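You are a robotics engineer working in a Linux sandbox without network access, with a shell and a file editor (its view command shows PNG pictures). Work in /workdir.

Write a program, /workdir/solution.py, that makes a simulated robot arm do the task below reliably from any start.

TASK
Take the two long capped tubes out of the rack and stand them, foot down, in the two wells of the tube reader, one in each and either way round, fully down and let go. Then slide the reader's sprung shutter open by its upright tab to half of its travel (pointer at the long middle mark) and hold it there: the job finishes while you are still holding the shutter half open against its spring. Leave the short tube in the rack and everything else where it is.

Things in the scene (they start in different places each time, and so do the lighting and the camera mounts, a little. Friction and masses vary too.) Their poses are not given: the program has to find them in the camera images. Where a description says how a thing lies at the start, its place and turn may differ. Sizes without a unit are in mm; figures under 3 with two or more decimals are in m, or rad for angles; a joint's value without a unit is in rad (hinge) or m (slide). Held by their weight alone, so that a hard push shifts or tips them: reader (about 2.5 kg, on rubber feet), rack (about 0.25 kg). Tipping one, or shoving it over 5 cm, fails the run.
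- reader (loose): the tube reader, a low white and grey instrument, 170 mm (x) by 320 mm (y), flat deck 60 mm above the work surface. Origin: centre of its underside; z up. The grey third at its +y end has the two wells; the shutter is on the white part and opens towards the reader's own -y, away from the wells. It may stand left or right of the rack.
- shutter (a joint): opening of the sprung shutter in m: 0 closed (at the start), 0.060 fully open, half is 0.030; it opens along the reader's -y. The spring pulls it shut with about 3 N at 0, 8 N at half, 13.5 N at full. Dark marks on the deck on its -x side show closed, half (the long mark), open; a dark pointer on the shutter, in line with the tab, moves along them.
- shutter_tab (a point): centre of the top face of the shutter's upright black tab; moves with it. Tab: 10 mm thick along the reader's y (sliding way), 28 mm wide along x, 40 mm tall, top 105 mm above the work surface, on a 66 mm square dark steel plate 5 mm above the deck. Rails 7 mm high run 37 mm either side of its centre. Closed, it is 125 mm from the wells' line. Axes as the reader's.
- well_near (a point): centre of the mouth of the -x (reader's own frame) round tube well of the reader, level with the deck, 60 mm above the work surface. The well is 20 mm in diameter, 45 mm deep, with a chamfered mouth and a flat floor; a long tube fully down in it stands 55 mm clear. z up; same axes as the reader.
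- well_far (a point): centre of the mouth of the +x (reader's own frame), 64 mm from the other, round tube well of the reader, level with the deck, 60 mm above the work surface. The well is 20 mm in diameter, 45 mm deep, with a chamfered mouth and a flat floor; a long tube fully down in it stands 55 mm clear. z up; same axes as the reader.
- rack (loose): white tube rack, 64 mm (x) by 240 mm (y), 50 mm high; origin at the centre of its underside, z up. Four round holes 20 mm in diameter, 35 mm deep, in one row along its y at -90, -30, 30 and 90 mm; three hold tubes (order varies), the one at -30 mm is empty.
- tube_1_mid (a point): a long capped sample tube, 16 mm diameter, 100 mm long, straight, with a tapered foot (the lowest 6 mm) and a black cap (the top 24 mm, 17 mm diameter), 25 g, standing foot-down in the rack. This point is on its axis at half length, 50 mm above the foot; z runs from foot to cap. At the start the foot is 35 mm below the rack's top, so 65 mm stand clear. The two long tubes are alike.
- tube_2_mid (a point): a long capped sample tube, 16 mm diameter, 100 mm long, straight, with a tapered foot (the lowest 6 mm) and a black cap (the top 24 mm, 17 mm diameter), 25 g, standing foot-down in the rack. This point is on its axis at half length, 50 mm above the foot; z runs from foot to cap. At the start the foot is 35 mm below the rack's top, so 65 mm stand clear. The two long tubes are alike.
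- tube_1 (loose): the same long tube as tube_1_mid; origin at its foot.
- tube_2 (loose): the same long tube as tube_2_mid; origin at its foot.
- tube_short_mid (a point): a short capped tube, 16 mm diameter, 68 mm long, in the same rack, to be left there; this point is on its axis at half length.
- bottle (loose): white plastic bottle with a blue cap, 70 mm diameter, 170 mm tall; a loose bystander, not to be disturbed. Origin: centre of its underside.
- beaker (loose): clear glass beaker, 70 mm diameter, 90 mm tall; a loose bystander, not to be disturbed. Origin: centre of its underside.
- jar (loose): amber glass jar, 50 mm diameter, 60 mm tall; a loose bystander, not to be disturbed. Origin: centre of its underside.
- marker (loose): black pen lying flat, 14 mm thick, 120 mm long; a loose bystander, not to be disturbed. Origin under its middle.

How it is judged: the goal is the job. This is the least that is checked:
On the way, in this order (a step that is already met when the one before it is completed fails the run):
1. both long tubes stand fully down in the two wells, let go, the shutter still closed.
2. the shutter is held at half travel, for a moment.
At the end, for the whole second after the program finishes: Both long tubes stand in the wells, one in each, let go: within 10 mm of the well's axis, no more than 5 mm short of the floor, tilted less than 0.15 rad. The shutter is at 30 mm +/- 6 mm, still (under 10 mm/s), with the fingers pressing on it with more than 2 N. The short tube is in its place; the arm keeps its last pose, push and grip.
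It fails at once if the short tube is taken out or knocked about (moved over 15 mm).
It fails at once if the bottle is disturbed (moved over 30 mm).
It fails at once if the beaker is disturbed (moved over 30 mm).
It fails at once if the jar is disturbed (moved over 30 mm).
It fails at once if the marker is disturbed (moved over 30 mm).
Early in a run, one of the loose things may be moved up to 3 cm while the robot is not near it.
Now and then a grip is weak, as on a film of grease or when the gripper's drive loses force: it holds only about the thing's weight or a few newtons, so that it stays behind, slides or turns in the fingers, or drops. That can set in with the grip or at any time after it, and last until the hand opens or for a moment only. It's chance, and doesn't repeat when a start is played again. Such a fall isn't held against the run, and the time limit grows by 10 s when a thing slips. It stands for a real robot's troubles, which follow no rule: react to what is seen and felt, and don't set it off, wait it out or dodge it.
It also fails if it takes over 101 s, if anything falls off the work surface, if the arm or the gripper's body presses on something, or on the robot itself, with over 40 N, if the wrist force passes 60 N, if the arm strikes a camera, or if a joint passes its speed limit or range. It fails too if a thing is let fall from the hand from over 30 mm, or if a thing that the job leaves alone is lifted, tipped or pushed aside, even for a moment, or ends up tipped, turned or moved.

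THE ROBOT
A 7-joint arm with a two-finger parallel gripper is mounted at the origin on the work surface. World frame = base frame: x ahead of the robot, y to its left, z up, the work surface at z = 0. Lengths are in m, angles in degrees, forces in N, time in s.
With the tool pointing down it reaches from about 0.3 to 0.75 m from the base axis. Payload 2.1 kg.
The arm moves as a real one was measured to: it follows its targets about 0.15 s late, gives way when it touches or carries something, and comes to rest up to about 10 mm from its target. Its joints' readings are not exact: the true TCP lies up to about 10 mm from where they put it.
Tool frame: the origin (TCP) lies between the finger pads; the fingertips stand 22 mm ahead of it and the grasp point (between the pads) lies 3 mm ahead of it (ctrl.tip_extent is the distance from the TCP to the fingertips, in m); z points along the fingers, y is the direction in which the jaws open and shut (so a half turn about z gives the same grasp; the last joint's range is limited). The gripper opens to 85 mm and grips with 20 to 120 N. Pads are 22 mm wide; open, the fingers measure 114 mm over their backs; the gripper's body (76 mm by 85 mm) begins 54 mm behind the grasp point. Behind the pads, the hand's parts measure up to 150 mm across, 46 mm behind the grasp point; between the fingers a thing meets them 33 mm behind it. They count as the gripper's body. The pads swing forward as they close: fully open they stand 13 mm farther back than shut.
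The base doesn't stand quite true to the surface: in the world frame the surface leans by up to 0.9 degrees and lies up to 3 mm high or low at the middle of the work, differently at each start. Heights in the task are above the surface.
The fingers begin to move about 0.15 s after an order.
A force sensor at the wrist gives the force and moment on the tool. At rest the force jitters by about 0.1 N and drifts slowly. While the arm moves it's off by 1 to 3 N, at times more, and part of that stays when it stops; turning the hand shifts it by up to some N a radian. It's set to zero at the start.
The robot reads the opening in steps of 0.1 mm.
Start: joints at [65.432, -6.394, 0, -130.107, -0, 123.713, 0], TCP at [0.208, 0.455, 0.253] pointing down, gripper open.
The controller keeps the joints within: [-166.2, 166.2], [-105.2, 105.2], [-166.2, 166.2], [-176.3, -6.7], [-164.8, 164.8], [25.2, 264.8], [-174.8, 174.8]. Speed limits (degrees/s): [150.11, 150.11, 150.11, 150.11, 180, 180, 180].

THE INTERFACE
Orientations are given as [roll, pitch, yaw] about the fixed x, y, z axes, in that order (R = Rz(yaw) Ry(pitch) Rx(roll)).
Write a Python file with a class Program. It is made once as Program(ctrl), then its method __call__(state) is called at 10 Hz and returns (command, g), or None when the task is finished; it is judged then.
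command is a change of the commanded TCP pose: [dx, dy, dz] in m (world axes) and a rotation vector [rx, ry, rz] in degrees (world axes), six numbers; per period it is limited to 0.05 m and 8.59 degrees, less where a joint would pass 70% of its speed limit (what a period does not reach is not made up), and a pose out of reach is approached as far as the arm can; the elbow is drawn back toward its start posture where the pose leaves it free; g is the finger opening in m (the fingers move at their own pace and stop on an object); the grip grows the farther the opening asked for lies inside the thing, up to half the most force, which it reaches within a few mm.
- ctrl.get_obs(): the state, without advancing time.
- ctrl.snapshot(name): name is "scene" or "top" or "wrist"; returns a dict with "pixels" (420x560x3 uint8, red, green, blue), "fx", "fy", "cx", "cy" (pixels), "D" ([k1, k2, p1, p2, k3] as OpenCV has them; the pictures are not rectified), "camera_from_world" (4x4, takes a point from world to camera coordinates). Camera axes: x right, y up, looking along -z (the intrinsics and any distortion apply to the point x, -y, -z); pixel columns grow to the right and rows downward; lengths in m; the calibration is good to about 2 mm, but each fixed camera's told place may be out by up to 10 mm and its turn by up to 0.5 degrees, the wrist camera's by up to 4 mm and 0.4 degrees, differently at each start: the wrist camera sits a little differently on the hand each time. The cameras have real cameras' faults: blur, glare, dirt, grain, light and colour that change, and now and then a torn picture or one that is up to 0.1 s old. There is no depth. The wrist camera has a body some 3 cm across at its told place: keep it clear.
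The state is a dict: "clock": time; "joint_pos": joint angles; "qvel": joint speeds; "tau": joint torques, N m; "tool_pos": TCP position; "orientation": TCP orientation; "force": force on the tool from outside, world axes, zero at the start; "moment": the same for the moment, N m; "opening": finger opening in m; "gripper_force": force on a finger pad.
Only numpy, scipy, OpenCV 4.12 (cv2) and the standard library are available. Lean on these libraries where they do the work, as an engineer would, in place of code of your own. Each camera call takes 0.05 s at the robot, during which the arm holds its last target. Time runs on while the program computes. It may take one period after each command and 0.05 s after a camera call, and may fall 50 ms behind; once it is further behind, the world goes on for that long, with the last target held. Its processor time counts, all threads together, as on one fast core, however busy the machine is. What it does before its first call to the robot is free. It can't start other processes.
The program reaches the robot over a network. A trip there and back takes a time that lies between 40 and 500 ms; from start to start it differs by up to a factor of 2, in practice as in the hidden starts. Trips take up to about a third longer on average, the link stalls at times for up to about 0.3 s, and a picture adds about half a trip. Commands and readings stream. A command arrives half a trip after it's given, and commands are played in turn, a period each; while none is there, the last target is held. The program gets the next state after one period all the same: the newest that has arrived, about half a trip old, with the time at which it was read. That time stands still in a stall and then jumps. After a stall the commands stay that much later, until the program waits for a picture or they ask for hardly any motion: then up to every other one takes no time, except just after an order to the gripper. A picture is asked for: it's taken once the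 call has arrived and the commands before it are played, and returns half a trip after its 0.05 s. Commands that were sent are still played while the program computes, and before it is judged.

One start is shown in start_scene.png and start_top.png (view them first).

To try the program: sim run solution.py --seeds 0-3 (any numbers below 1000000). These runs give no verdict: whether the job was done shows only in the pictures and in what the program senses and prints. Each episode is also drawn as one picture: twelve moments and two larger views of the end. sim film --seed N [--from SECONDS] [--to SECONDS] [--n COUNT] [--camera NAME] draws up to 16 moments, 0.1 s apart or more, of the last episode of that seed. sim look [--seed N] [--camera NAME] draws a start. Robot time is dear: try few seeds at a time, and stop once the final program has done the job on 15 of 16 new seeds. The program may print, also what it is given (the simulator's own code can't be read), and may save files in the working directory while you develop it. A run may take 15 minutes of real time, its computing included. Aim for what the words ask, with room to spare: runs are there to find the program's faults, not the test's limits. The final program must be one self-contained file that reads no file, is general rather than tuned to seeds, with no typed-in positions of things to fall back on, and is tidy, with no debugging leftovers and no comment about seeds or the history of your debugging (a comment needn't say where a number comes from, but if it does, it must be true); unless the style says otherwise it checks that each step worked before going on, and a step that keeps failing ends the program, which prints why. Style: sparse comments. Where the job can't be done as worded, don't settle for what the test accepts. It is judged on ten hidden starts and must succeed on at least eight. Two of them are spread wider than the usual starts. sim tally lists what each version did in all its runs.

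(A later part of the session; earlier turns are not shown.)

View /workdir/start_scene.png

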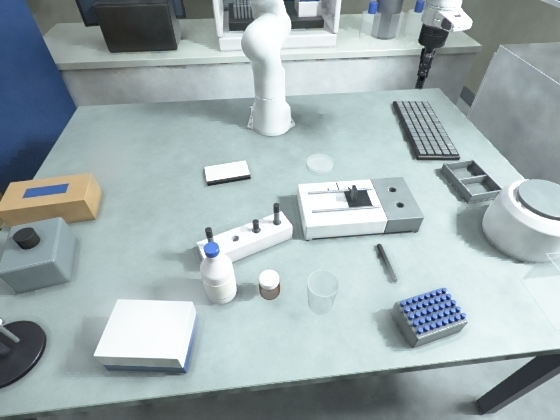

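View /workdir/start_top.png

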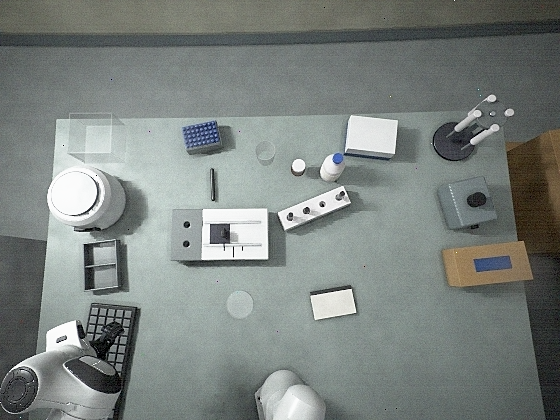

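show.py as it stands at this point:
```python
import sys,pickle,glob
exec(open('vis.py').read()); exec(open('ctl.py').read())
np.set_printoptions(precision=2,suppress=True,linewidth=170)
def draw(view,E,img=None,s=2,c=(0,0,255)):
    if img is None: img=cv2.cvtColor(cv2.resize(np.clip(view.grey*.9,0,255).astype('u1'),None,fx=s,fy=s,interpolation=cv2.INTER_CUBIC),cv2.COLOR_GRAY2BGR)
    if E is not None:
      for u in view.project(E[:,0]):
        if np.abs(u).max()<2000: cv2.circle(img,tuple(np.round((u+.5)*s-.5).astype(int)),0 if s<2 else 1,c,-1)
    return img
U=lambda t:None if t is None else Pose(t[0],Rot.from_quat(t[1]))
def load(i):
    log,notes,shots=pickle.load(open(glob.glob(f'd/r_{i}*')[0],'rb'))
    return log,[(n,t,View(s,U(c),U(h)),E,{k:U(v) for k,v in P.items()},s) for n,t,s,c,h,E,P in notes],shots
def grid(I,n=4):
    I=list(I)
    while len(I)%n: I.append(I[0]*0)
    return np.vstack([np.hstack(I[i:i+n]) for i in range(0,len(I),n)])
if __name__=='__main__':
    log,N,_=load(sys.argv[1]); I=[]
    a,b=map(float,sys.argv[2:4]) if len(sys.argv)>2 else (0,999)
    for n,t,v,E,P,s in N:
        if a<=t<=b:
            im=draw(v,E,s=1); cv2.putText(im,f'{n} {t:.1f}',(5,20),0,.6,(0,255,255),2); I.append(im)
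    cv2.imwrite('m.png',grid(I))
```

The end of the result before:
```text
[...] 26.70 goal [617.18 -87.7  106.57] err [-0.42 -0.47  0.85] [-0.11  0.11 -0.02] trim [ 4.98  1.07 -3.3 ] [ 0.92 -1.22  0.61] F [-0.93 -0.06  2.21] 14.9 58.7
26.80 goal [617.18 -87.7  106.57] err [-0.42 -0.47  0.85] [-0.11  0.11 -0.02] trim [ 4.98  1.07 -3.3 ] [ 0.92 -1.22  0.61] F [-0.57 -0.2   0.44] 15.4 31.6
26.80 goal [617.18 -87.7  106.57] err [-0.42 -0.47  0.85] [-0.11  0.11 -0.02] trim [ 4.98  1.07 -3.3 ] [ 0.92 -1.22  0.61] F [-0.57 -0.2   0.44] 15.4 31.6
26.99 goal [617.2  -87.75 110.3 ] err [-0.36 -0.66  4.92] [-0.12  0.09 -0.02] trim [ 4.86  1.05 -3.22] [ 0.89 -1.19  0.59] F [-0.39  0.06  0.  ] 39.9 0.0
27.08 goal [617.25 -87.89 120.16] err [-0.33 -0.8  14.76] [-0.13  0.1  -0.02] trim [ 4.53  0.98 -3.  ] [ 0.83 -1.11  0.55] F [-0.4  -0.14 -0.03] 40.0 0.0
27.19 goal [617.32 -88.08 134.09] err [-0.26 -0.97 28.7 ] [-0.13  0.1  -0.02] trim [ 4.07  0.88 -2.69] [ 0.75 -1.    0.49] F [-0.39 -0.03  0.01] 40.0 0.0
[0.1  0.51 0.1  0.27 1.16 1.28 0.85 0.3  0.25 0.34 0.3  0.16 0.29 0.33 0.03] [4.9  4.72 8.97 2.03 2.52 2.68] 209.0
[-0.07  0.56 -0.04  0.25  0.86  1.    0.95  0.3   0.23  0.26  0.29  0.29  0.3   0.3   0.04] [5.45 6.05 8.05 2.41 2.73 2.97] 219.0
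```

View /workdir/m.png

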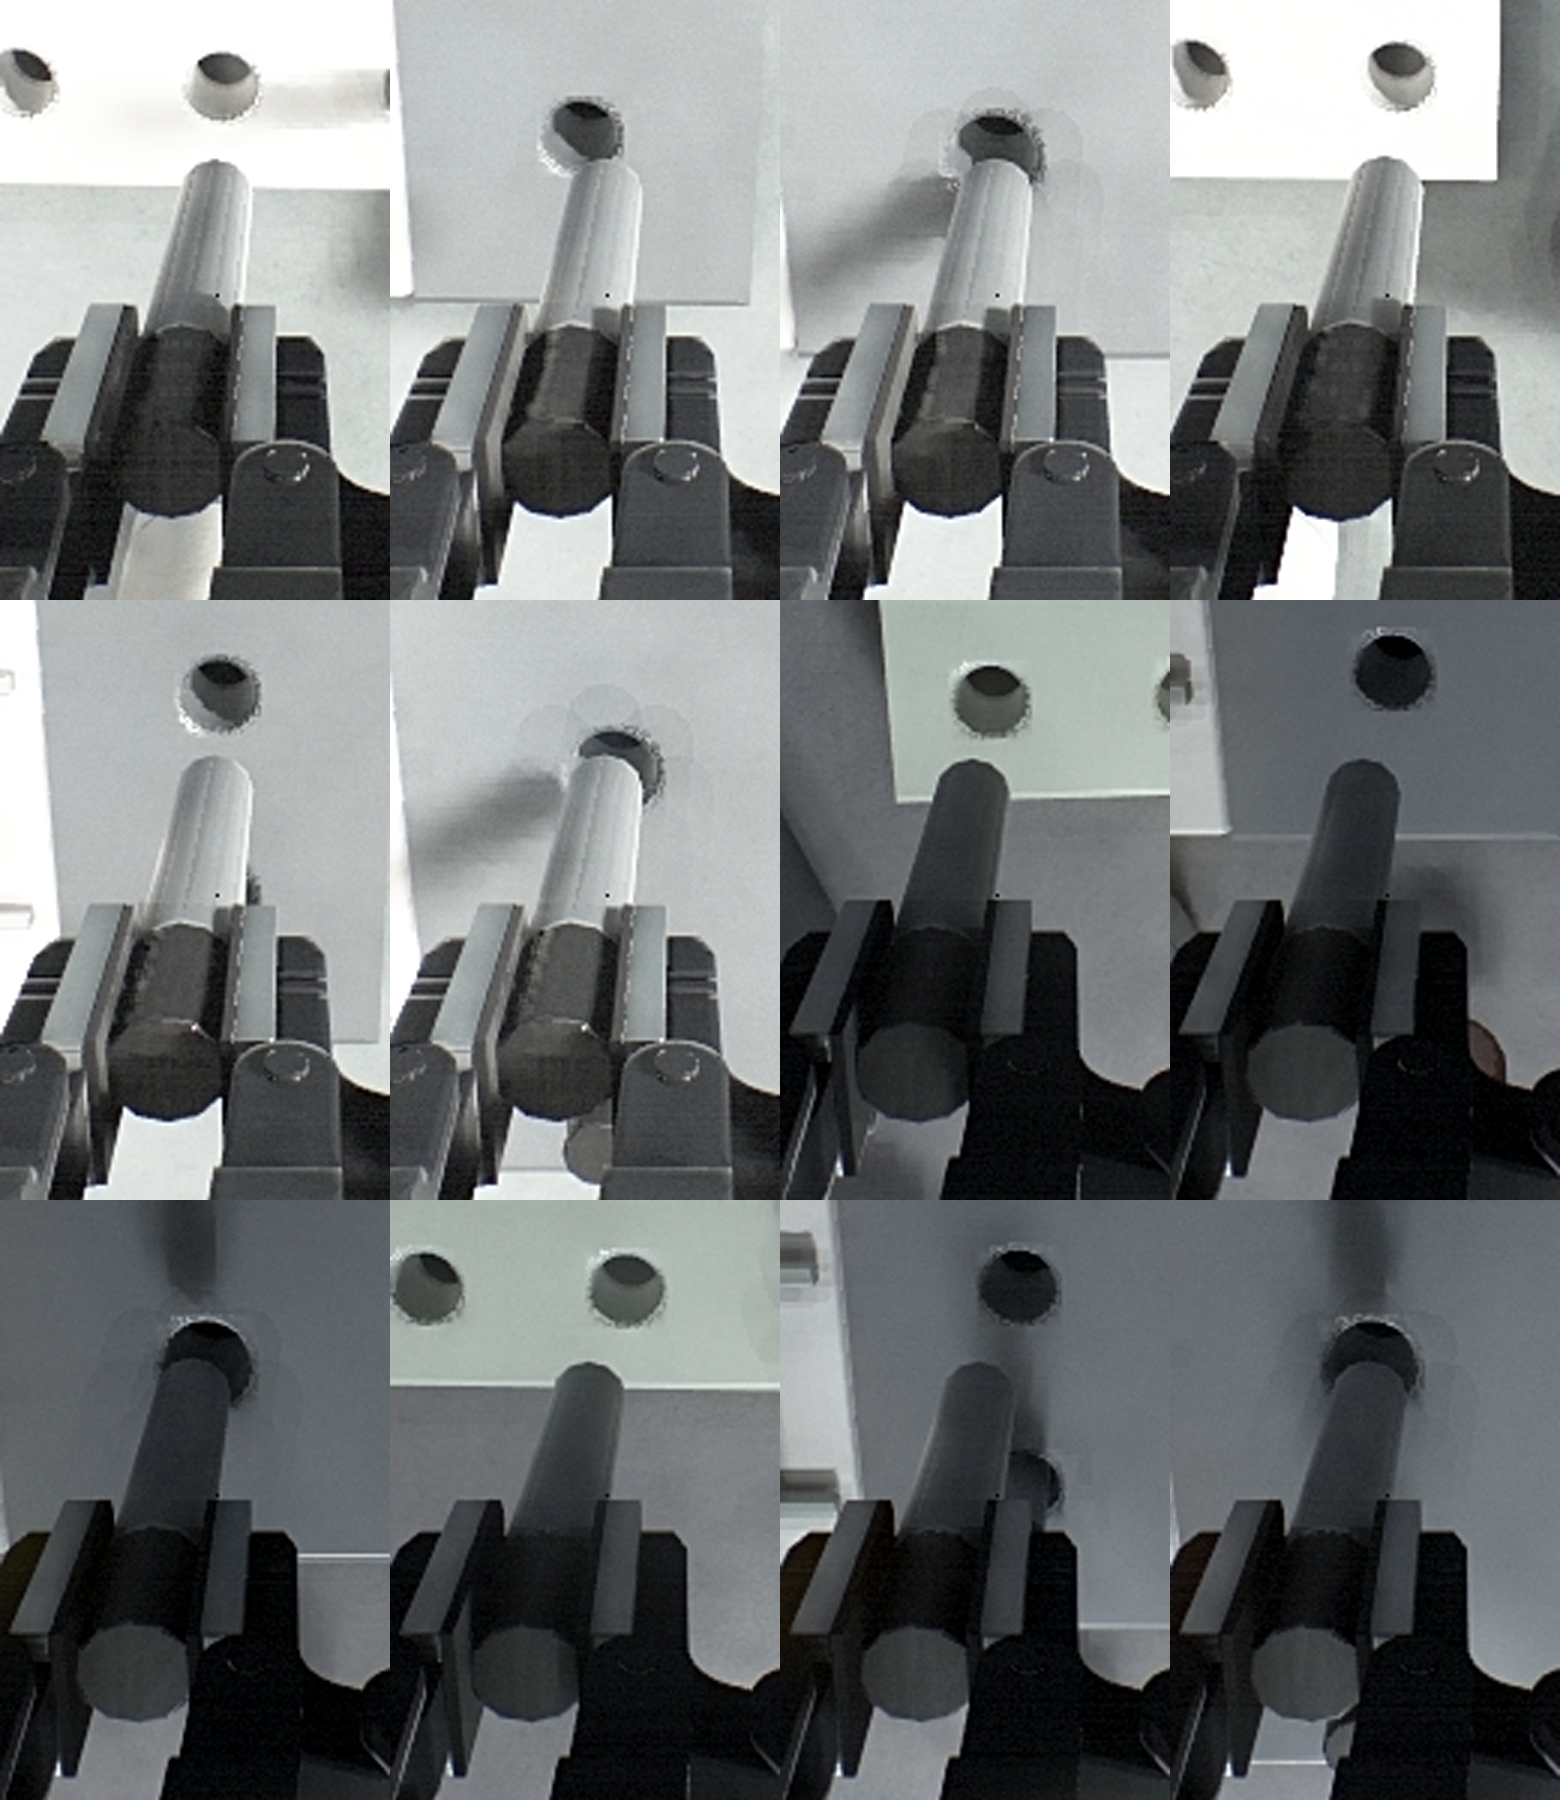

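```bash
cd /workdir; python3 -c "import matplotlib" ; cat > fr2.py <<'E'
from show import *
def jac(q):
    P=forward(q);J=[]
    for k in range(7):
        Q=forward(q+np.eye(7)[k]*.01); J.append(np.r_[Q.p-P.p,(Q.R*P.R.inv()).as_rotvec()]/.01)
    return np.array(J).T
log,N,_=load(sys.argv[1])
t=np.array([l[0]['clock'] for l in log]);Q=np.array([l[0]['joint_pos'] for l in log]);V=np.array([l[0]['qvel'] for l in log])
idx=[0,1,3,4,5,6]
C=np.array([q[idx]+np.linalg.solve(jac(q)[:,idx],l[5]+l[3]) for q,l in zip(Q,log)])
ok=np.array([np.linalg.norm(l[0]['force'])<2.5 for l in log])
img=np.full((6*260,1900,3),255,'u1')
for j,k in enumerate(idx):
    e=np.interp(t-.28,t,C[:,j])-Q[:,k]
    y0=j*260+130; sc=100 if j>2 else 200
    for g in (-1,-.5,0,.5,1): cv2.line(img,(0,int(y0-g*sc)),(1900,int(y0-g*sc)),(200,200,200)) if abs(g*sc)<130 else 0
    cv2.polylines(img,[np.c_[t*38,y0-np.tanh(V[:,k]/1)*60].astype('i4')],0,(0,180,0))
    cv2.polylines(img,[np.c_[t*38,y0-np.clip(e*sc,-128,128)].astype('i4')],0,(0,0,255)); cv2.putText(img,f'q{k+1} grid .5deg',(5,y0-100),0,.6,0)
    m=ok&(np.abs(V[:,k])>.5)&(np.abs(V[:,k])<6); print(k+1,np.median(e[m&(V[:,k]>0)]).round(2),np.median(e[m&(V[:,k]<0)]).round(2))
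cv2.imwrite('m.png',img)
E
python3 fr2.py 218166.01;python3 fr2.py 218165.49
```

View /workdir/m.png

```text
1 -0.37 0.23
2 0.86 -1.43
4 0.65 -1.58
5 0.83 -1.53
6 1.81 -2.14
7 1.25 -1.84
1 -0.17 0.13
2 0.75 -1.38
4 0.44 -1.42
5 1.51 -1.34
6 1.69 -2.03
7 1.54 -1.65
Traceback (most recent call last):
  File "<string>", line 1, in <module>
    import matplotlib
ModuleNotFoundError: No module named 'matplotlib'
```

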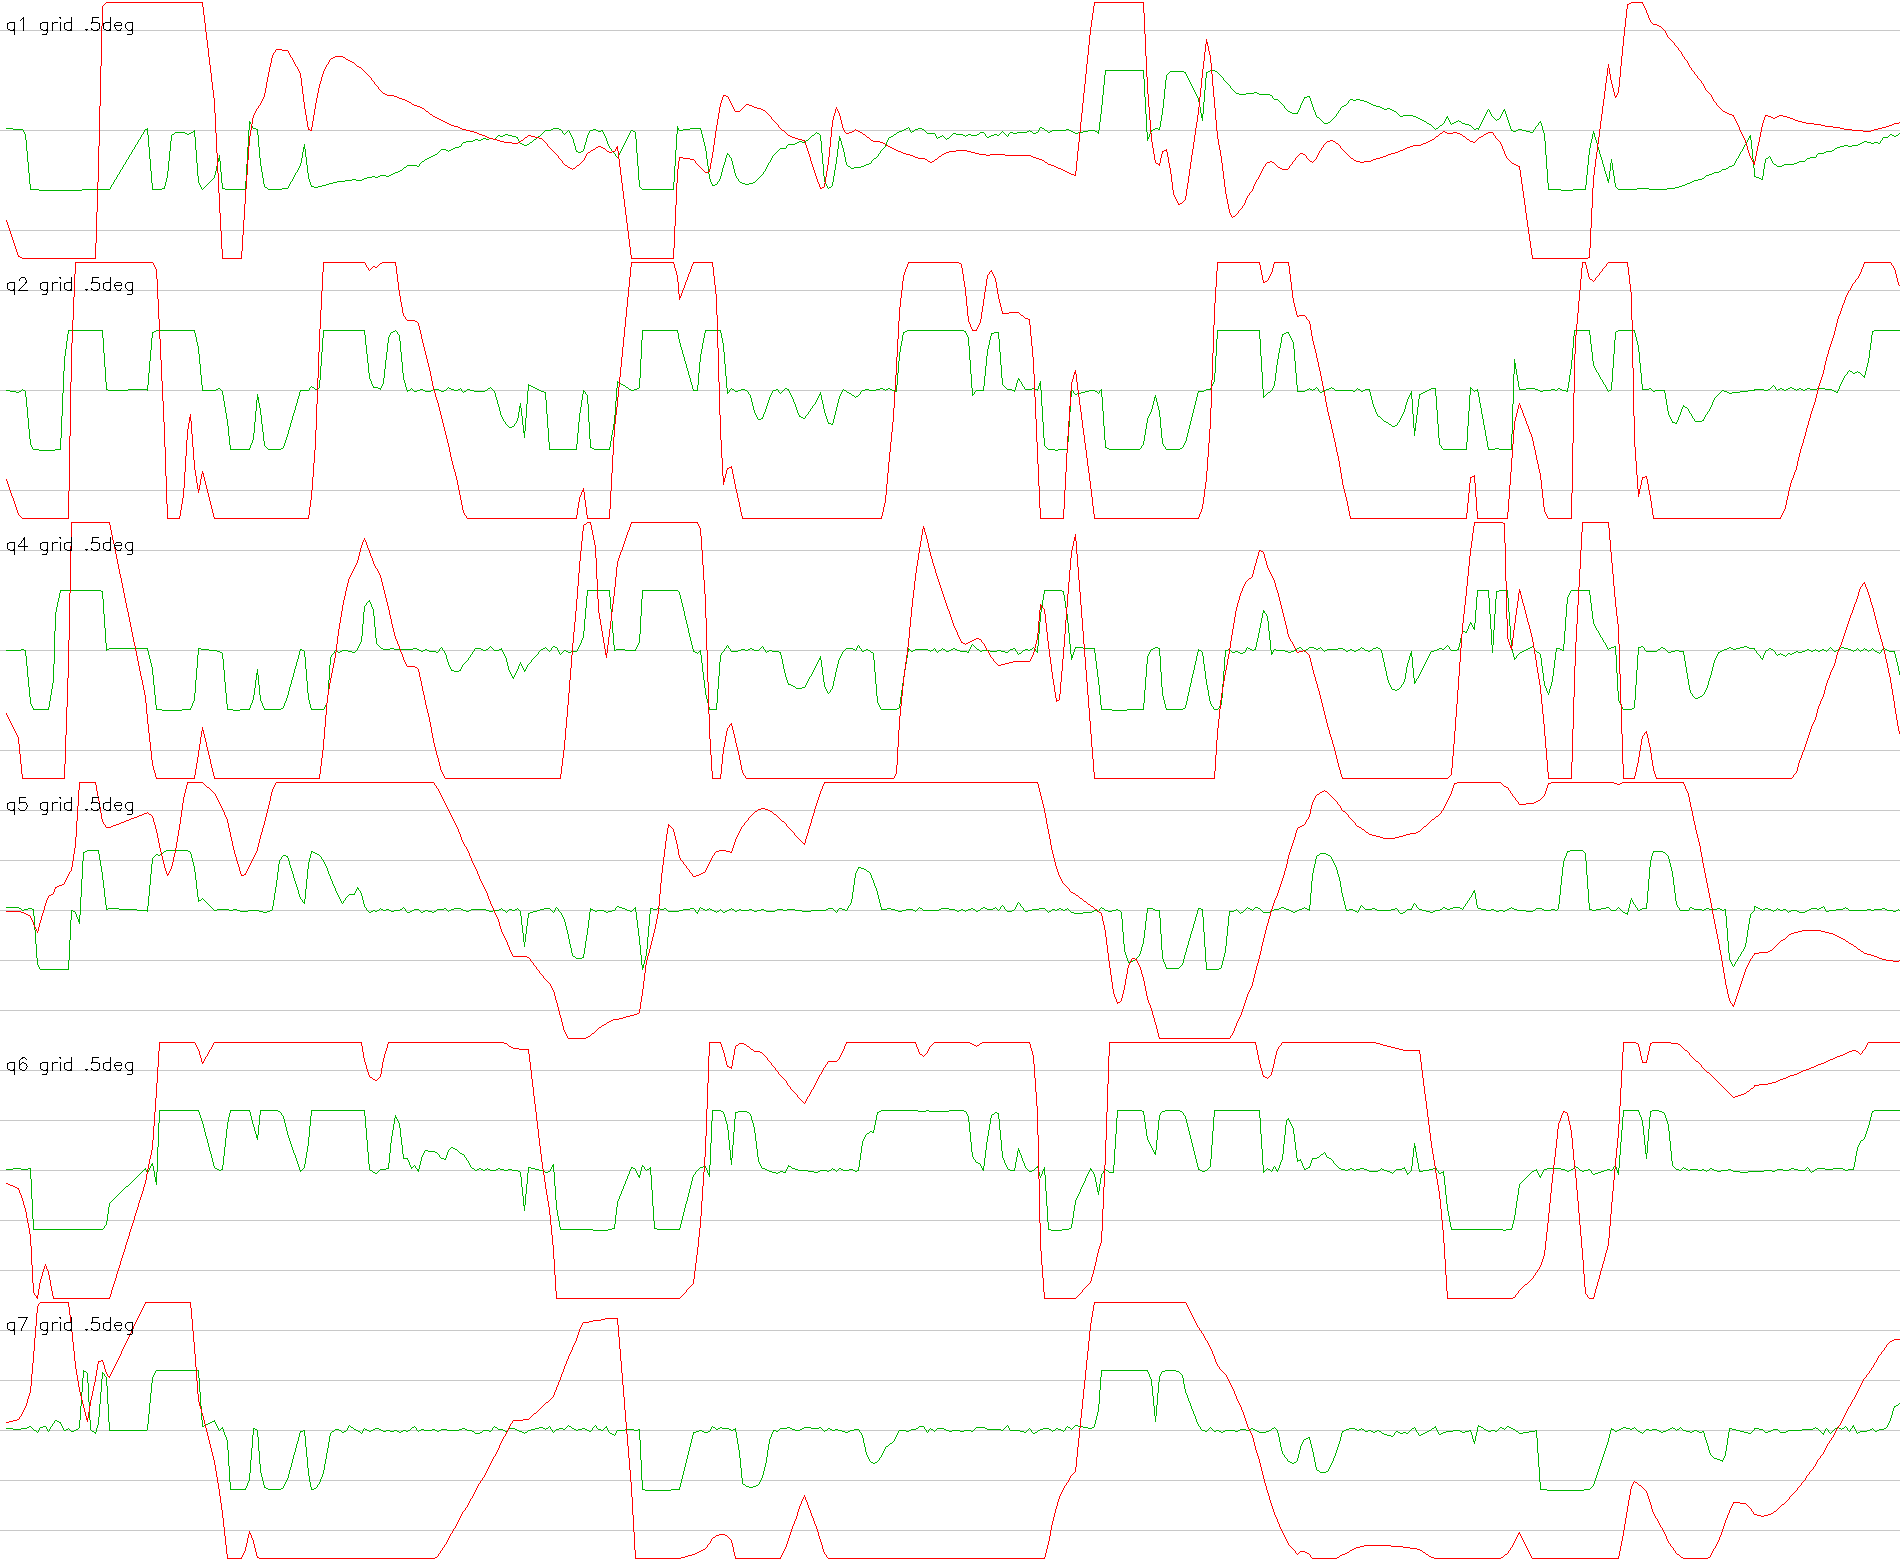

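```bash
cd /workdir; cat > fr3.py <<'E'
from show import *
def jac(q):
    P=forward(q);J=[]
    for k in range(7):
        Q=forward(q+np.eye(7)[k]*.01); J.append(np.r_[Q.p-P.p,(Q.R*P.R.inv()).as_rotvec()]/.01)
    return np.array(J).T
idx=[0,1,3,4,5,6]
for name in sys.argv[1:]:
  log,N,_=load(name)
  t=np.array([l[0]['clock'] for l in log]);Q=np.array([l[0]['joint_pos'] for l in log]);V=np.array([l[0]['qvel'] for l in log])
  C=[]
  for q,l in zip(Q,log):
    H=forward(q+JOINT_OFFSETS);e=l[5];tr=l[3]
    T=Pose(H.p+e[:3]+tr[:3],Rot.from_rotvec(tr[3:])*Rot.from_rotvec(e[3:])*H.R);c=q+JOINT_OFFSETS
    for _ in range(3):
        H=forward(c);c[idx]+=np.linalg.solve(jac(c)[:,idx],np.r_[T.p-H.p,(T.R*H.R.inv()).as_rotvec()])
    C.append(c-JOINT_OFFSETS)
  C=np.array(C);F=np.array([np.linalg.norm(l[0]['force']) for l in log])
  for k in (1,3,4,5,6):
    for s in (1,-1):
      m=np.where((F<2)&(s*V[:,k]>.4)&(s*V[:,k]<9))[0];m=m[(m>6)&(m<len(t)-3)]
      m=[i for i in m if np.ptp(np.diff(t[i-5:i+1]))<.08]
      if len(m)<5: continue
      def r(x): return np.interp(t[m]-.17,t,C[:,k])-Q[m,k]-x[0]-x[1]*V[m,k]
      o=least_squares(r,[0,0],loss='soft_l1',f_scale=.1);print(name,k+1,s,len(m),o.x,np.median(np.abs(o.fun)).round(2))
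E
python3 fr3.py 218166.01 218165.49
```

```text
218166.01 2 1 56 [0.3  0.24] 0.29
218166.01 2 -1 93 [-1.33  0.13] 0.17
218166.01 4 1 44 [0.47 0.18] 0.25
218166.01 4 -1 98 [-1.44  0.06] 0.37
218166.01 5 1 67 [0.92 0.31] 0.48
218166.01 5 -1 35 [-1.2   0.16] 0.16
218166.01 6 1 122 [1.49 0.2 ] 0.26
218166.01 6 -1 46 [-1.47  0.31] 0.55
218166.01 7 1 28 [1.14 0.04] 0.29
218166.01 7 -1 51 [-0.97  0.49] 0.44
218165.49 2 1 107 [0.4  0.22] 0.2
218165.49 2 -1 77 [-1.25  0.15] 0.14
218165.49 4 1 38 [0.91 0.12] 0.32
218165.49 4 -1 92 [-1.33  0.05] 0.43
218165.49 5 1 47 [1.67 0.08] 0.25
218165.49 5 -1 26 [-1.48 -0.11] 0.4
218165.49 6 1 156 [1.42 0.18] 0.26
218165.49 6 -1 46 [-1.44  0.3 ] 0.49
218165.49 7 1 20 [0.95 0.13] 0.4
218165.49 7 -1 53 [-1.73  0.02] 0.27
```

```bash
cd /workdir; cat > fr4.py <<'E'
exec(open('fr3.py').read().split('for name')[0])
D=[]
for name in sys.argv[1:]:
  log,N,_=load(name)
  t=np.array([l[0]['clock'] for l in log]);Q=np.array([l[0]['joint_pos'] for l in log]);V=np.array([l[0]['qvel'] for l in log])
  E=np.array([l[5]+l[3] for l in log]);F=np.array([np.linalg.norm(l[0]['force']) for l in log])
  for i in range(8,len(t)-3):
    if F[i]>2 or np.abs(V[i]).max()>8 or np.abs(V[i-3:i]).max()>10 or np.ptp(np.diff(t[i-5:i+1]))>.08: continue
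    J=jac(Q[i])*180/np.pi; H=forward(Q[i]); 
    e=E[i]-(np.r_[log[i][1]+log[i][3][:3],log[i][3][3:]]-np.r_[log[i-2][1]+log[i-2][3][:3],log[i-2][3][3:]])
    r=H.R.apply([0,0,-.151]); Jf=J.copy(); Jf[:3]+=np.cross(J[3:].T,r).T
    eq=np.linalg.pinv(J)@e
    D.append((Jf,eq,V[i],Q[i]))
Kq=np.array([40,30,50,25,35,25,10.])
def tau(x): return np.array([Kq*eq+J.T@(np.repeat(x,3)*(J@eq)) for J,eq,v,q in D])
V=np.array([d[2] for d in D])
for x in ([0,0],[400,15],[750,15],[1500,15],[750,50]):
    T=tau(x);print(x)
    for k in range(7):
        o=[]
        for s in (1,-1):
            m=(s*V[:,k]>.4)&(s*V[:,k]<5); o+=[m.sum(),np.percentile(T[m,k],[15,50,85]) if m.any() else 0]
        print('  ',k+1,*o,'still',np.percentile(T[np.abs(V[:,k])<.1,k],[3,97]))
E
python3 fr4.py 218166.01 218165.49
```

```text
[0, 0]
   1 96 [-0.26 -0.13  0.09] 225 [-0.39 -0.22 -0.02] still [-0.48  0.12]
   2 81 [0.35 0.46 0.59] 117 [-1.02 -0.75 -0.66] still [-0.72  0.34]
   3 232 [-0.05  0.18  0.37] 107 [-0.11  0.11  0.31] still [-0.2  0.5]
   4 30 [0.2  0.34 0.61] 166 [-0.88 -0.66 -0.27] still [-0.69  0.29]
   5 76 [0.5  0.96 1.14] 27 [-1.08 -0.92 -0.66] still [-0.52  0.95]
   6 183 [0.62 0.79 1.  ] 14 [-1.74 -1.24 -1.16] still [-0.25  0.72]
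   7 28 [0.16 0.24 0.33] 97 [-0.37 -0.29 -0.2 ] still [-0.3   0.13]
[400, 15]
   1 96 [-0.15  0.03  0.34] 225 [-0.61 -0.36 -0.14] still [-0.65  0.06]
   2 81 [0.71 1.69 2.13] 117 [-2.73 -2.05 -1.8 ] still [-3.23  0.9 ]
   3 232 [-0.21  0.06  0.3 ] 107 [0.07 0.33 0.55] still [-0.57  0.46]
   4 30 [-0.11  1.09  5.53] 166 [-1.02 -0.47 -0.31] still [-0.89  0.91]
   5 76 [0.62 1.1  1.42] 27 [-1.25 -1.09 -0.85] still [-0.78  1.09]
   6 183 [0.89 1.06 1.25] 14 [-1.47 -1.27 -1.18] still [0.05 1.  ]
   7 28 [0.31 0.4  0.53] 97 [-0.6  -0.51 -0.38] still [-0.45  0.25]
[750, 15]
   1 96 [-0.15  0.04  0.37] 225 [-0.89 -0.56 -0.27] still [-0.94  0.17]
   2 81 [1.35 3.01 3.63] 117 [-3.79 -2.92 -2.5 ] still [-5.61  1.76]
   3 232 [-0.45 -0.18  0.06] 107 [0.13 0.37 0.6 ] still [-0.86  0.45]
   4 30 [-0.8   1.6   9.88] 166 [-1.81 -0.5  -0.29] still [-1.87  1.6 ]
   5 76 [0.61 1.09 1.41] 27 [-1.24 -1.08 -0.85] still [-0.78  1.09]
   6 183 [0.86 0.96 1.3 ] 14 [-1.34 -0.83 -0.4 ] still [0.17 0.98]
   7 28 [0.31 0.4  0.53] 97 [-0.6  -0.51 -0.38] still [-0.45  0.25]
[1500, 15]
   1 96 [-0.15  0.11  0.48] 225 [-1.49 -1.06 -0.48] still [-1.61  0.27]
   2 81 [2.74 5.78 6.85] 117 [-6.14 -4.77 -4.  ] still [-10.84   3.67]
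   3 232 [-1.05 -0.64 -0.28] 107 [0.15 0.44 0.77] still [-1.53  0.41]
   4 30 [-2.27  2.7  19.21] 166 [-3.55 -0.62 -0.24] still [-4.08  3.08]
   5 76 [0.61 1.07 1.4 ] 27 [-1.23 -1.09 -0.86] still [-0.79  1.09]
   6 183 [0.52 0.82 1.23] 14 [-1.11  0.07  0.68] still [0.06 1.46]
   7 28 [0.31 0.4  0.53] 97 [-0.6  -0.51 -0.38] still [-0.45  0.25]
[750, 50]
   1 96 [0.08 0.44 0.97] 225 [-0.7  -0.35 -0.01] still [-0.89  0.61]
   2 81 [0.62 2.42 3.1 ] 117 [-5.02 -3.66 -3.13] still [-6.12  1.19]
   3 232 [-0.3   0.18  0.54] 107 [0.2  0.84 1.06] still [-1.16  0.89]
   4 30 [-0.4   2.07  9.63] 166 [-1.08  0.15  0.71] still [-1.58  2.49]
   5 76 [0.83 1.49 1.97] 27 [-1.76 -1.38 -1.  ] still [-1.36  1.44]
   6 183 [1.44 1.73 2.28] 14 [-2.31 -1.49 -0.92] still [0.33 1.75]
   7 28 [0.58 0.7  1.13] 97 [-1.28 -1.02 -0.73] still [-0.96  0.53]
```

```bash
cd /workdir; cat > t.py <<'E'
from show import *
I=[]
for i in ('218166.01','218165.49'):
  log,N,_=load(i)
  for n,t,v,E,P,s in N[:2]:
    im=draw(v,E,s=3)
    for h in HOLES:
        for L,c in ((LONG,(0,255,0)),(SHORT,(255,0,0))):
            sc,top,ax=standing_cap(v,P['rack'],h,HOLE_DEPTH,L); print(round(sc,2),end=' ')
            f=ring(top,1,P['rack'].up)[:,2]@(v.camera.p-top)>0
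            draw(v,cap_edges(top,P['rack'].up,v.camera.p,f),im,3,c)
    print();I.append(im[400:900,100:1600])
cv2.imwrite('m.png',grid(I,1))
E
python3 t.py
```

View /workdir/m.png

```text
0.33 0.64 0.46 0.69 0.57 0.52 0.54 0.56 
0.12 0.7 0.0 0.51 0.84 0.57 0.76 0.58 
0.86 0.6 0.12 0.65 0.84 0.8 0.23 0.58 
0.91 0.59 0.03 0.64 0.86 0.68 0.13 0.77
```

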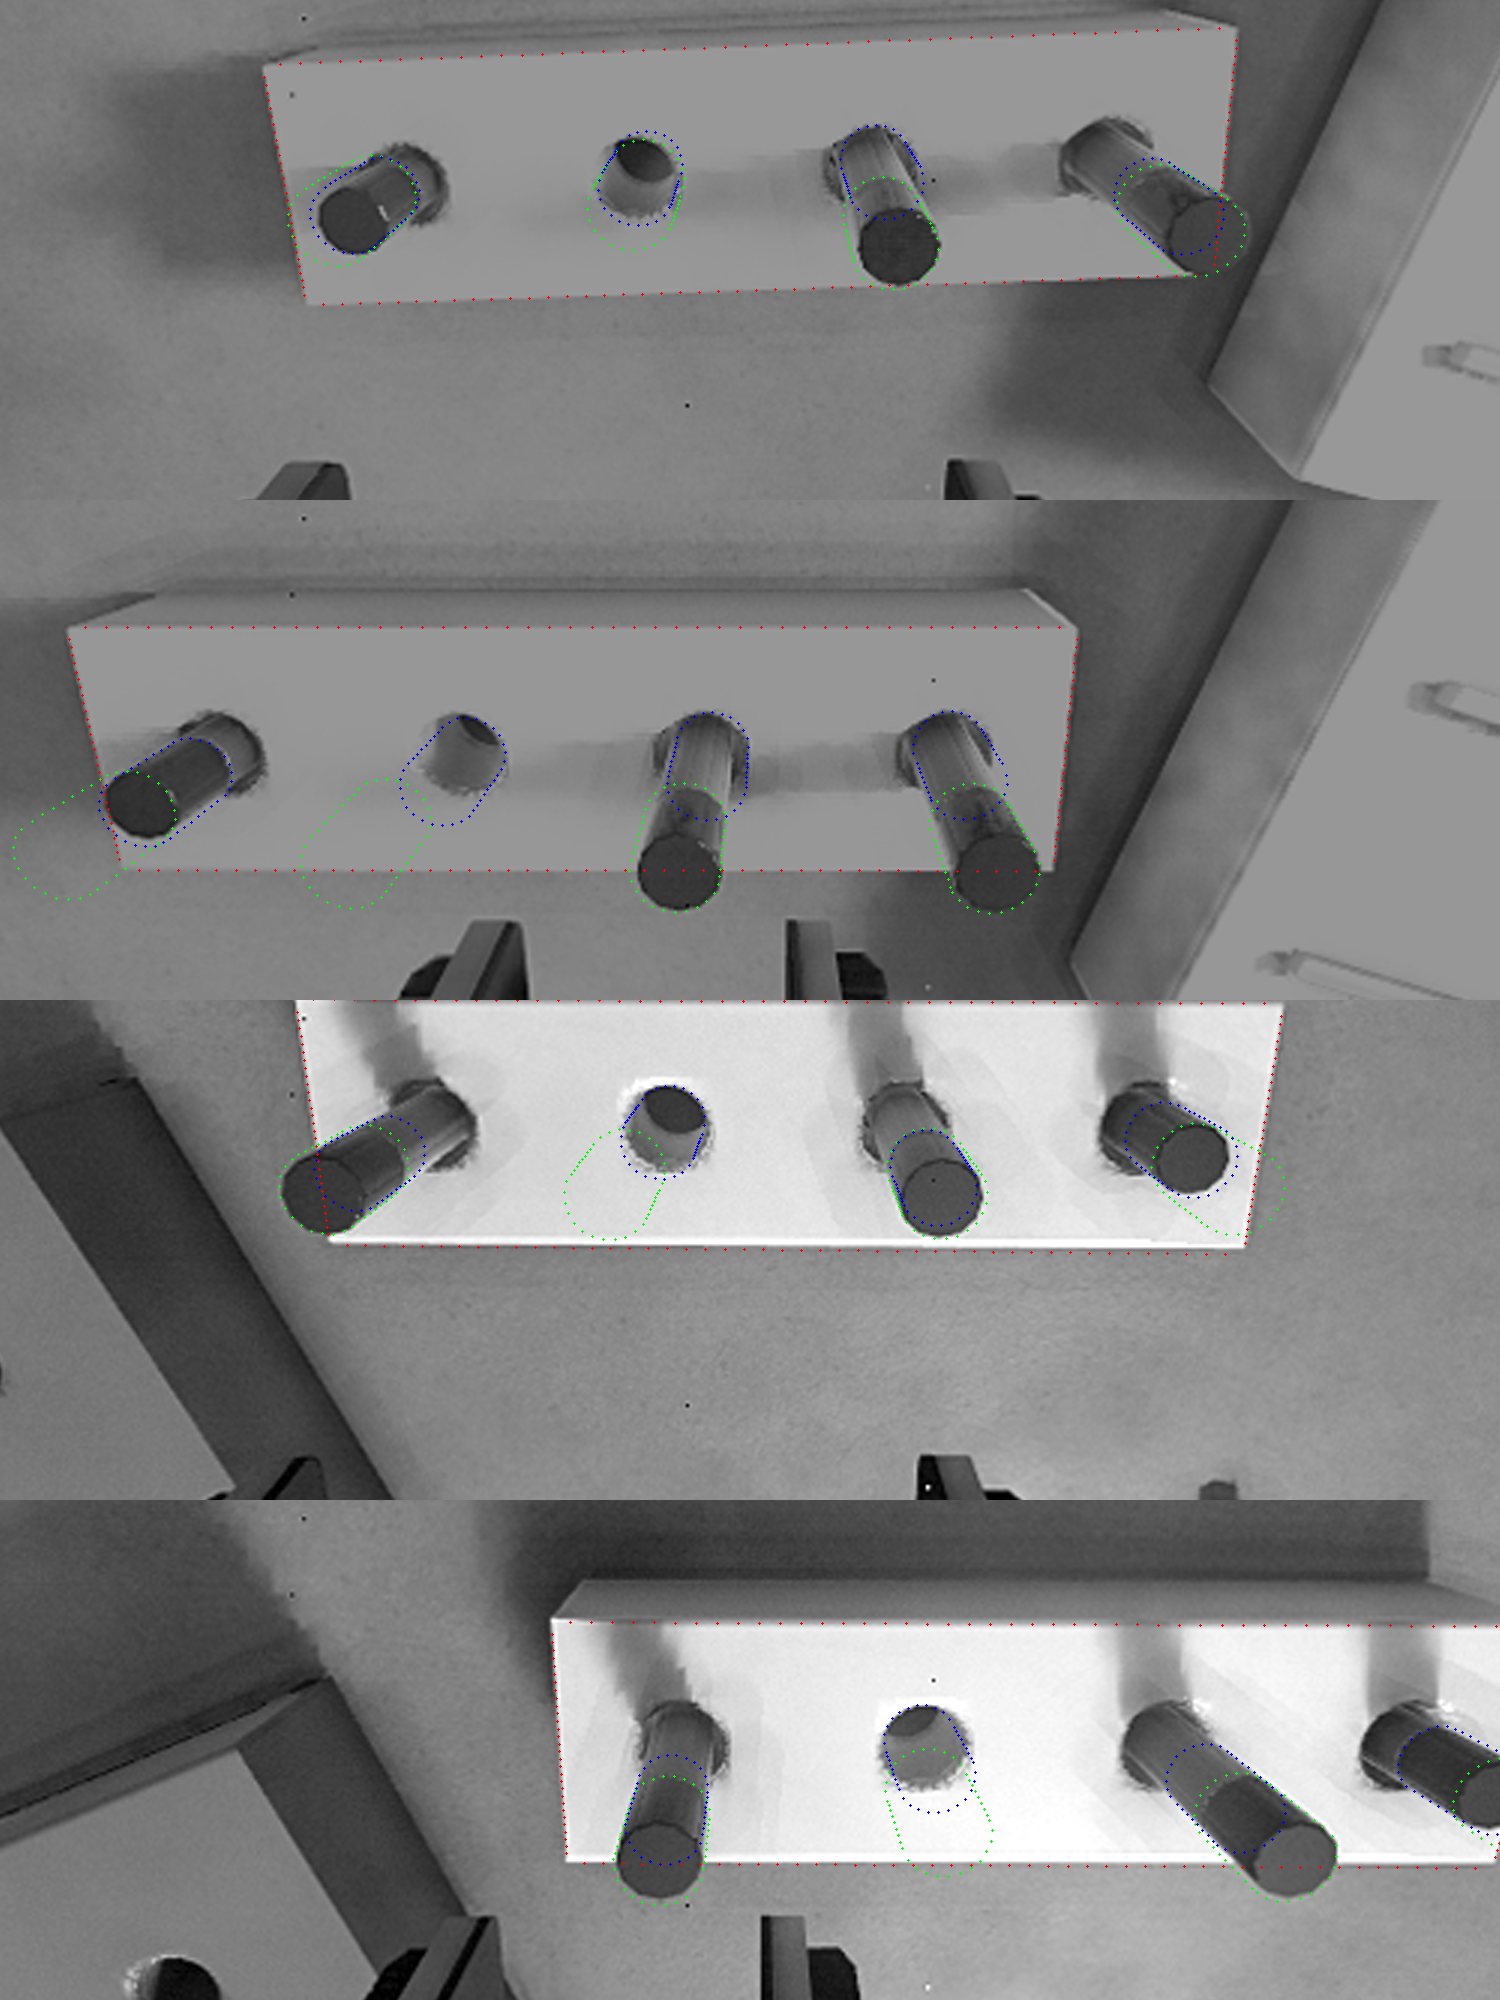

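```bash
cd /workdir; cat > t.py <<'E'
from show import *
def tube_parts(top,axis,eye,rc,rb,cap,ln):
    facing=ring(top,1,axis,32)[:,2]@unit(eye-top-axis*(axis@(eye-top)))
    side=unit(np.cross(axis,eye-top))
    a=ring(top,rc,axis,32)[facing<-.3]; b=ring(top-cap*axis,rc,axis,32)[facing>.3]; c=ring(top-ln*axis,rb,axis,32)[facing>.2]; c[:,2]=0
    d=ring(top,rc,axis,32)[facing>.3];d[:,2]=0
    return np.concatenate([a,b,c,d]+[line(top+k*rb*side-.04*axis,top+k*rb*side-.09*axis,0*X,.004) for k in(-1,1)])
I=[]
for i in ('218166.01','218165.49'):
  log,N,_=load(i)
  for n,t,v,E,P,s in N:
    if n=='rack':
        R=P['rack']
        def sh(x,_):
            E=RACK.edges.copy();E[:,0]+=E[:,2]*x[6]; return placed(E,Pose(R.p+x[:3],Rot.from_rotvec(x[3:6])*R.R))
        x,q=fit([v],sh,np.zeros(7),[.02,.02,.02,.004,.004,.1,.01],(4,2,2));print('rack',t,x*1e3,q)
        for h in HOLES:
            sc,top,ax=standing_cap(v,R,h,HOLE_DEPTH,LONG)
            if sc>.65:
                x,q=fit([v],lambda x,_:ring(top+[x[0],x[1],0],x[2],R.up,32)*np.array([1,1,0])[:,None],[0,0,.008],[.003]*3,(3,2),290);print('   cap',x*1e3,q)
    if n=='lifted':
        H=v.hand;eye=v.camera.p
        f0=ring(Z,1,Z)
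        def sh(x,_):
            ax=H.R.apply([np.sin(x[3]),0,-np.cos(x[3])]);top=H([x[0],x[1],x[2]])
            return tube_parts(top,ax,eye,x[4],x[5],x[6],x[7])
        import functools
        E0=sh([0,0,-.007,0,.008,.0078,.024,.094],0)
        try:
            x,q=fit([v],sh,[0,0,-.007,0,.008,.0078,.024,.094],[.002,.002,.004,.005,.002,.002,.002,.001],(6,3,2),410);print('tube',x*1e3,q)
            I.append(draw(v,sh(x,0),s=4)[800:1450,750:1250])
        except Exception as e: print(e)
cv2.imwrite('m.png',grid(I,4))
E
python3 t.py
```

View /workdir/m.png

```text
rack 5.7083 [ 2.54 -3.16  1.47 -0.33  0.12 27.33 -0.22] 0.7532467532467533
rack 7.8333 [ 0.17  0.22 -0.08 -0.08  0.52 -0.15 -0.12] 0.9090909090909091
   cap [-0.11  0.81  8.03] 0.90625
   cap [-0.19  0.56  8.13] 0.9375
boolean index did not match indexed array along axis 0; size of axis is 79 but size of corresponding boolean axis is 77
rack 34.7667 [-0.89 -0.68 -0.44 -0.26  0.05 -5.4   0.3 ] 0.41739130434782606
   cap [-0.92  0.68  8.03] 0.90625
boolean index did not match indexed array along axis 0; size of axis is 77 but size of corresponding boolean axis is 79
rack 5.325 [ 1.48  1.35 -1.28  0.28 -0.07  5.67 -1.08] 0.36363636363636365
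   cap [0.45 0.17 8.18] 0.9375
   cap [ 0.17 -0.39  7.97] 0.9375
rack 7.5667 [-1.19 -0.33  1.4  -0.5  -0.16  2.4   0.94] 0.8831168831168831
   cap [-0.94  0.14  8.03] 0.8125
   cap [0.19 0.98 7.54] 0.90625
boolean index did not match indexed array along axis 0; size of axis is 77 but size of corresponding boolean axis is 79
rack 31.2 [-0.86  1.79  3.98  0.66  0.72  9.4   0.88] 0.5714285714285714
   cap [ 0.13 -0.42  8.  ] 0.875
boolean index did not match indexed array along axis 0; size of axis is 79 but size of corresponding boolean axis is 77
Traceback (most recent call last):
  File "/workdir/t.py", line 33, in <module>
    cv2.imwrite('m.png',grid(I,4))
                        ~~~~^^^^^
  File "/workdir/show.py", line 17, in grid
    return np.vstack([np.hstack(I[i:i+n]) for i in range(0,len(I),n)])
           ~~~~~~~~~^^^^^^^^^^^^^^^^^^^^^^^^^^^^^^^^^^^^^^^^^^^^^^^^^^
ValueError: need at least one array to concatenate
```

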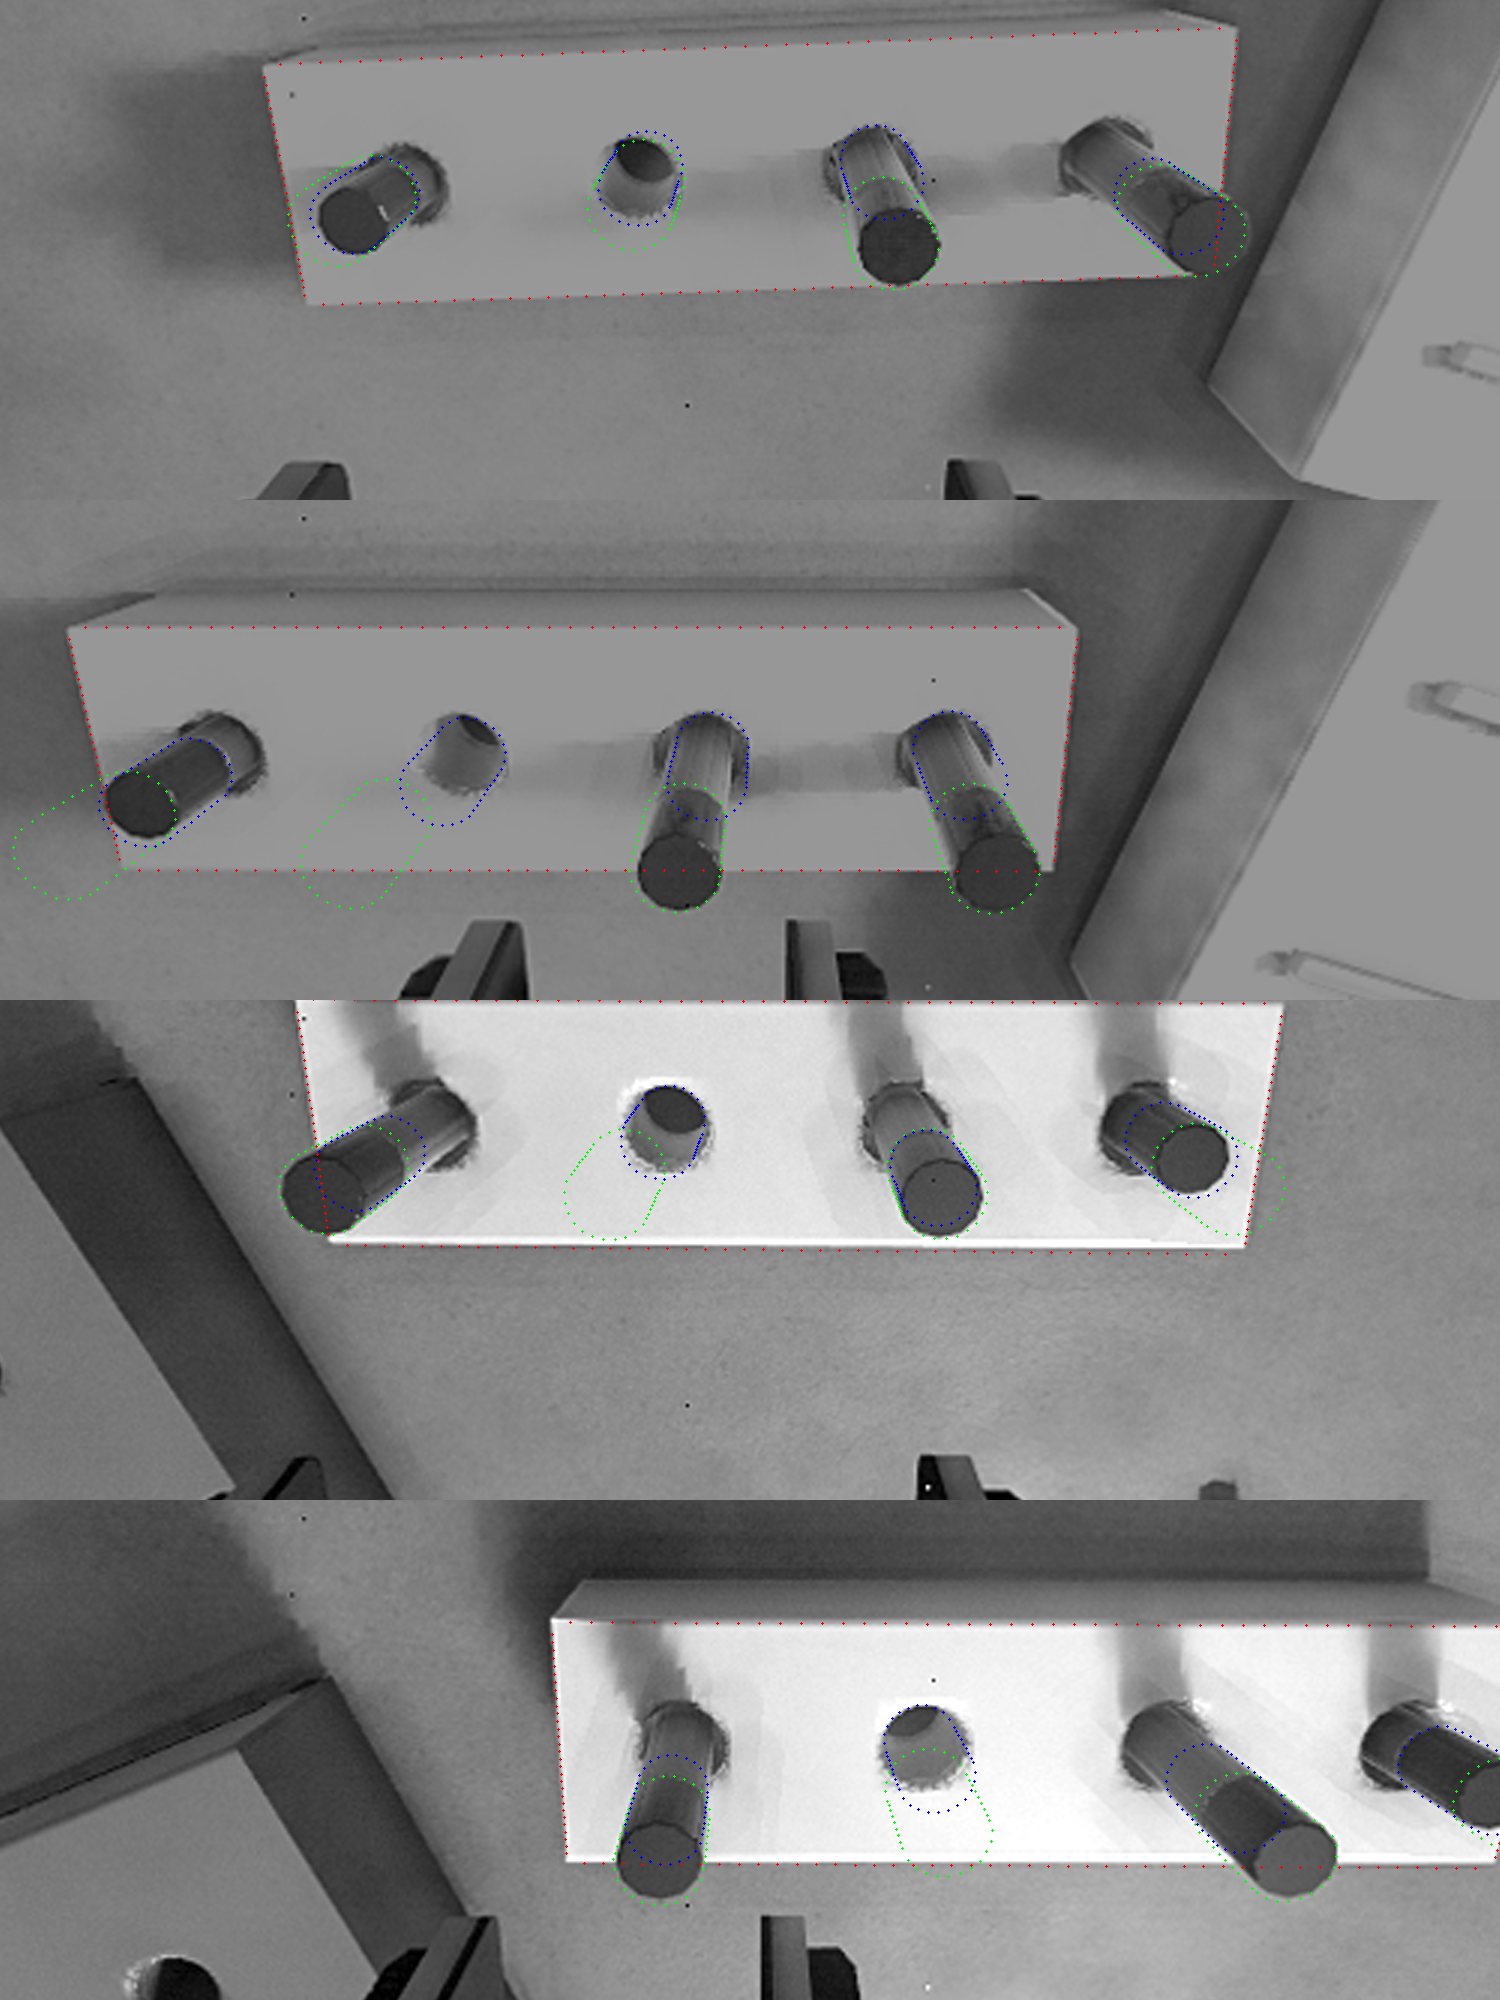

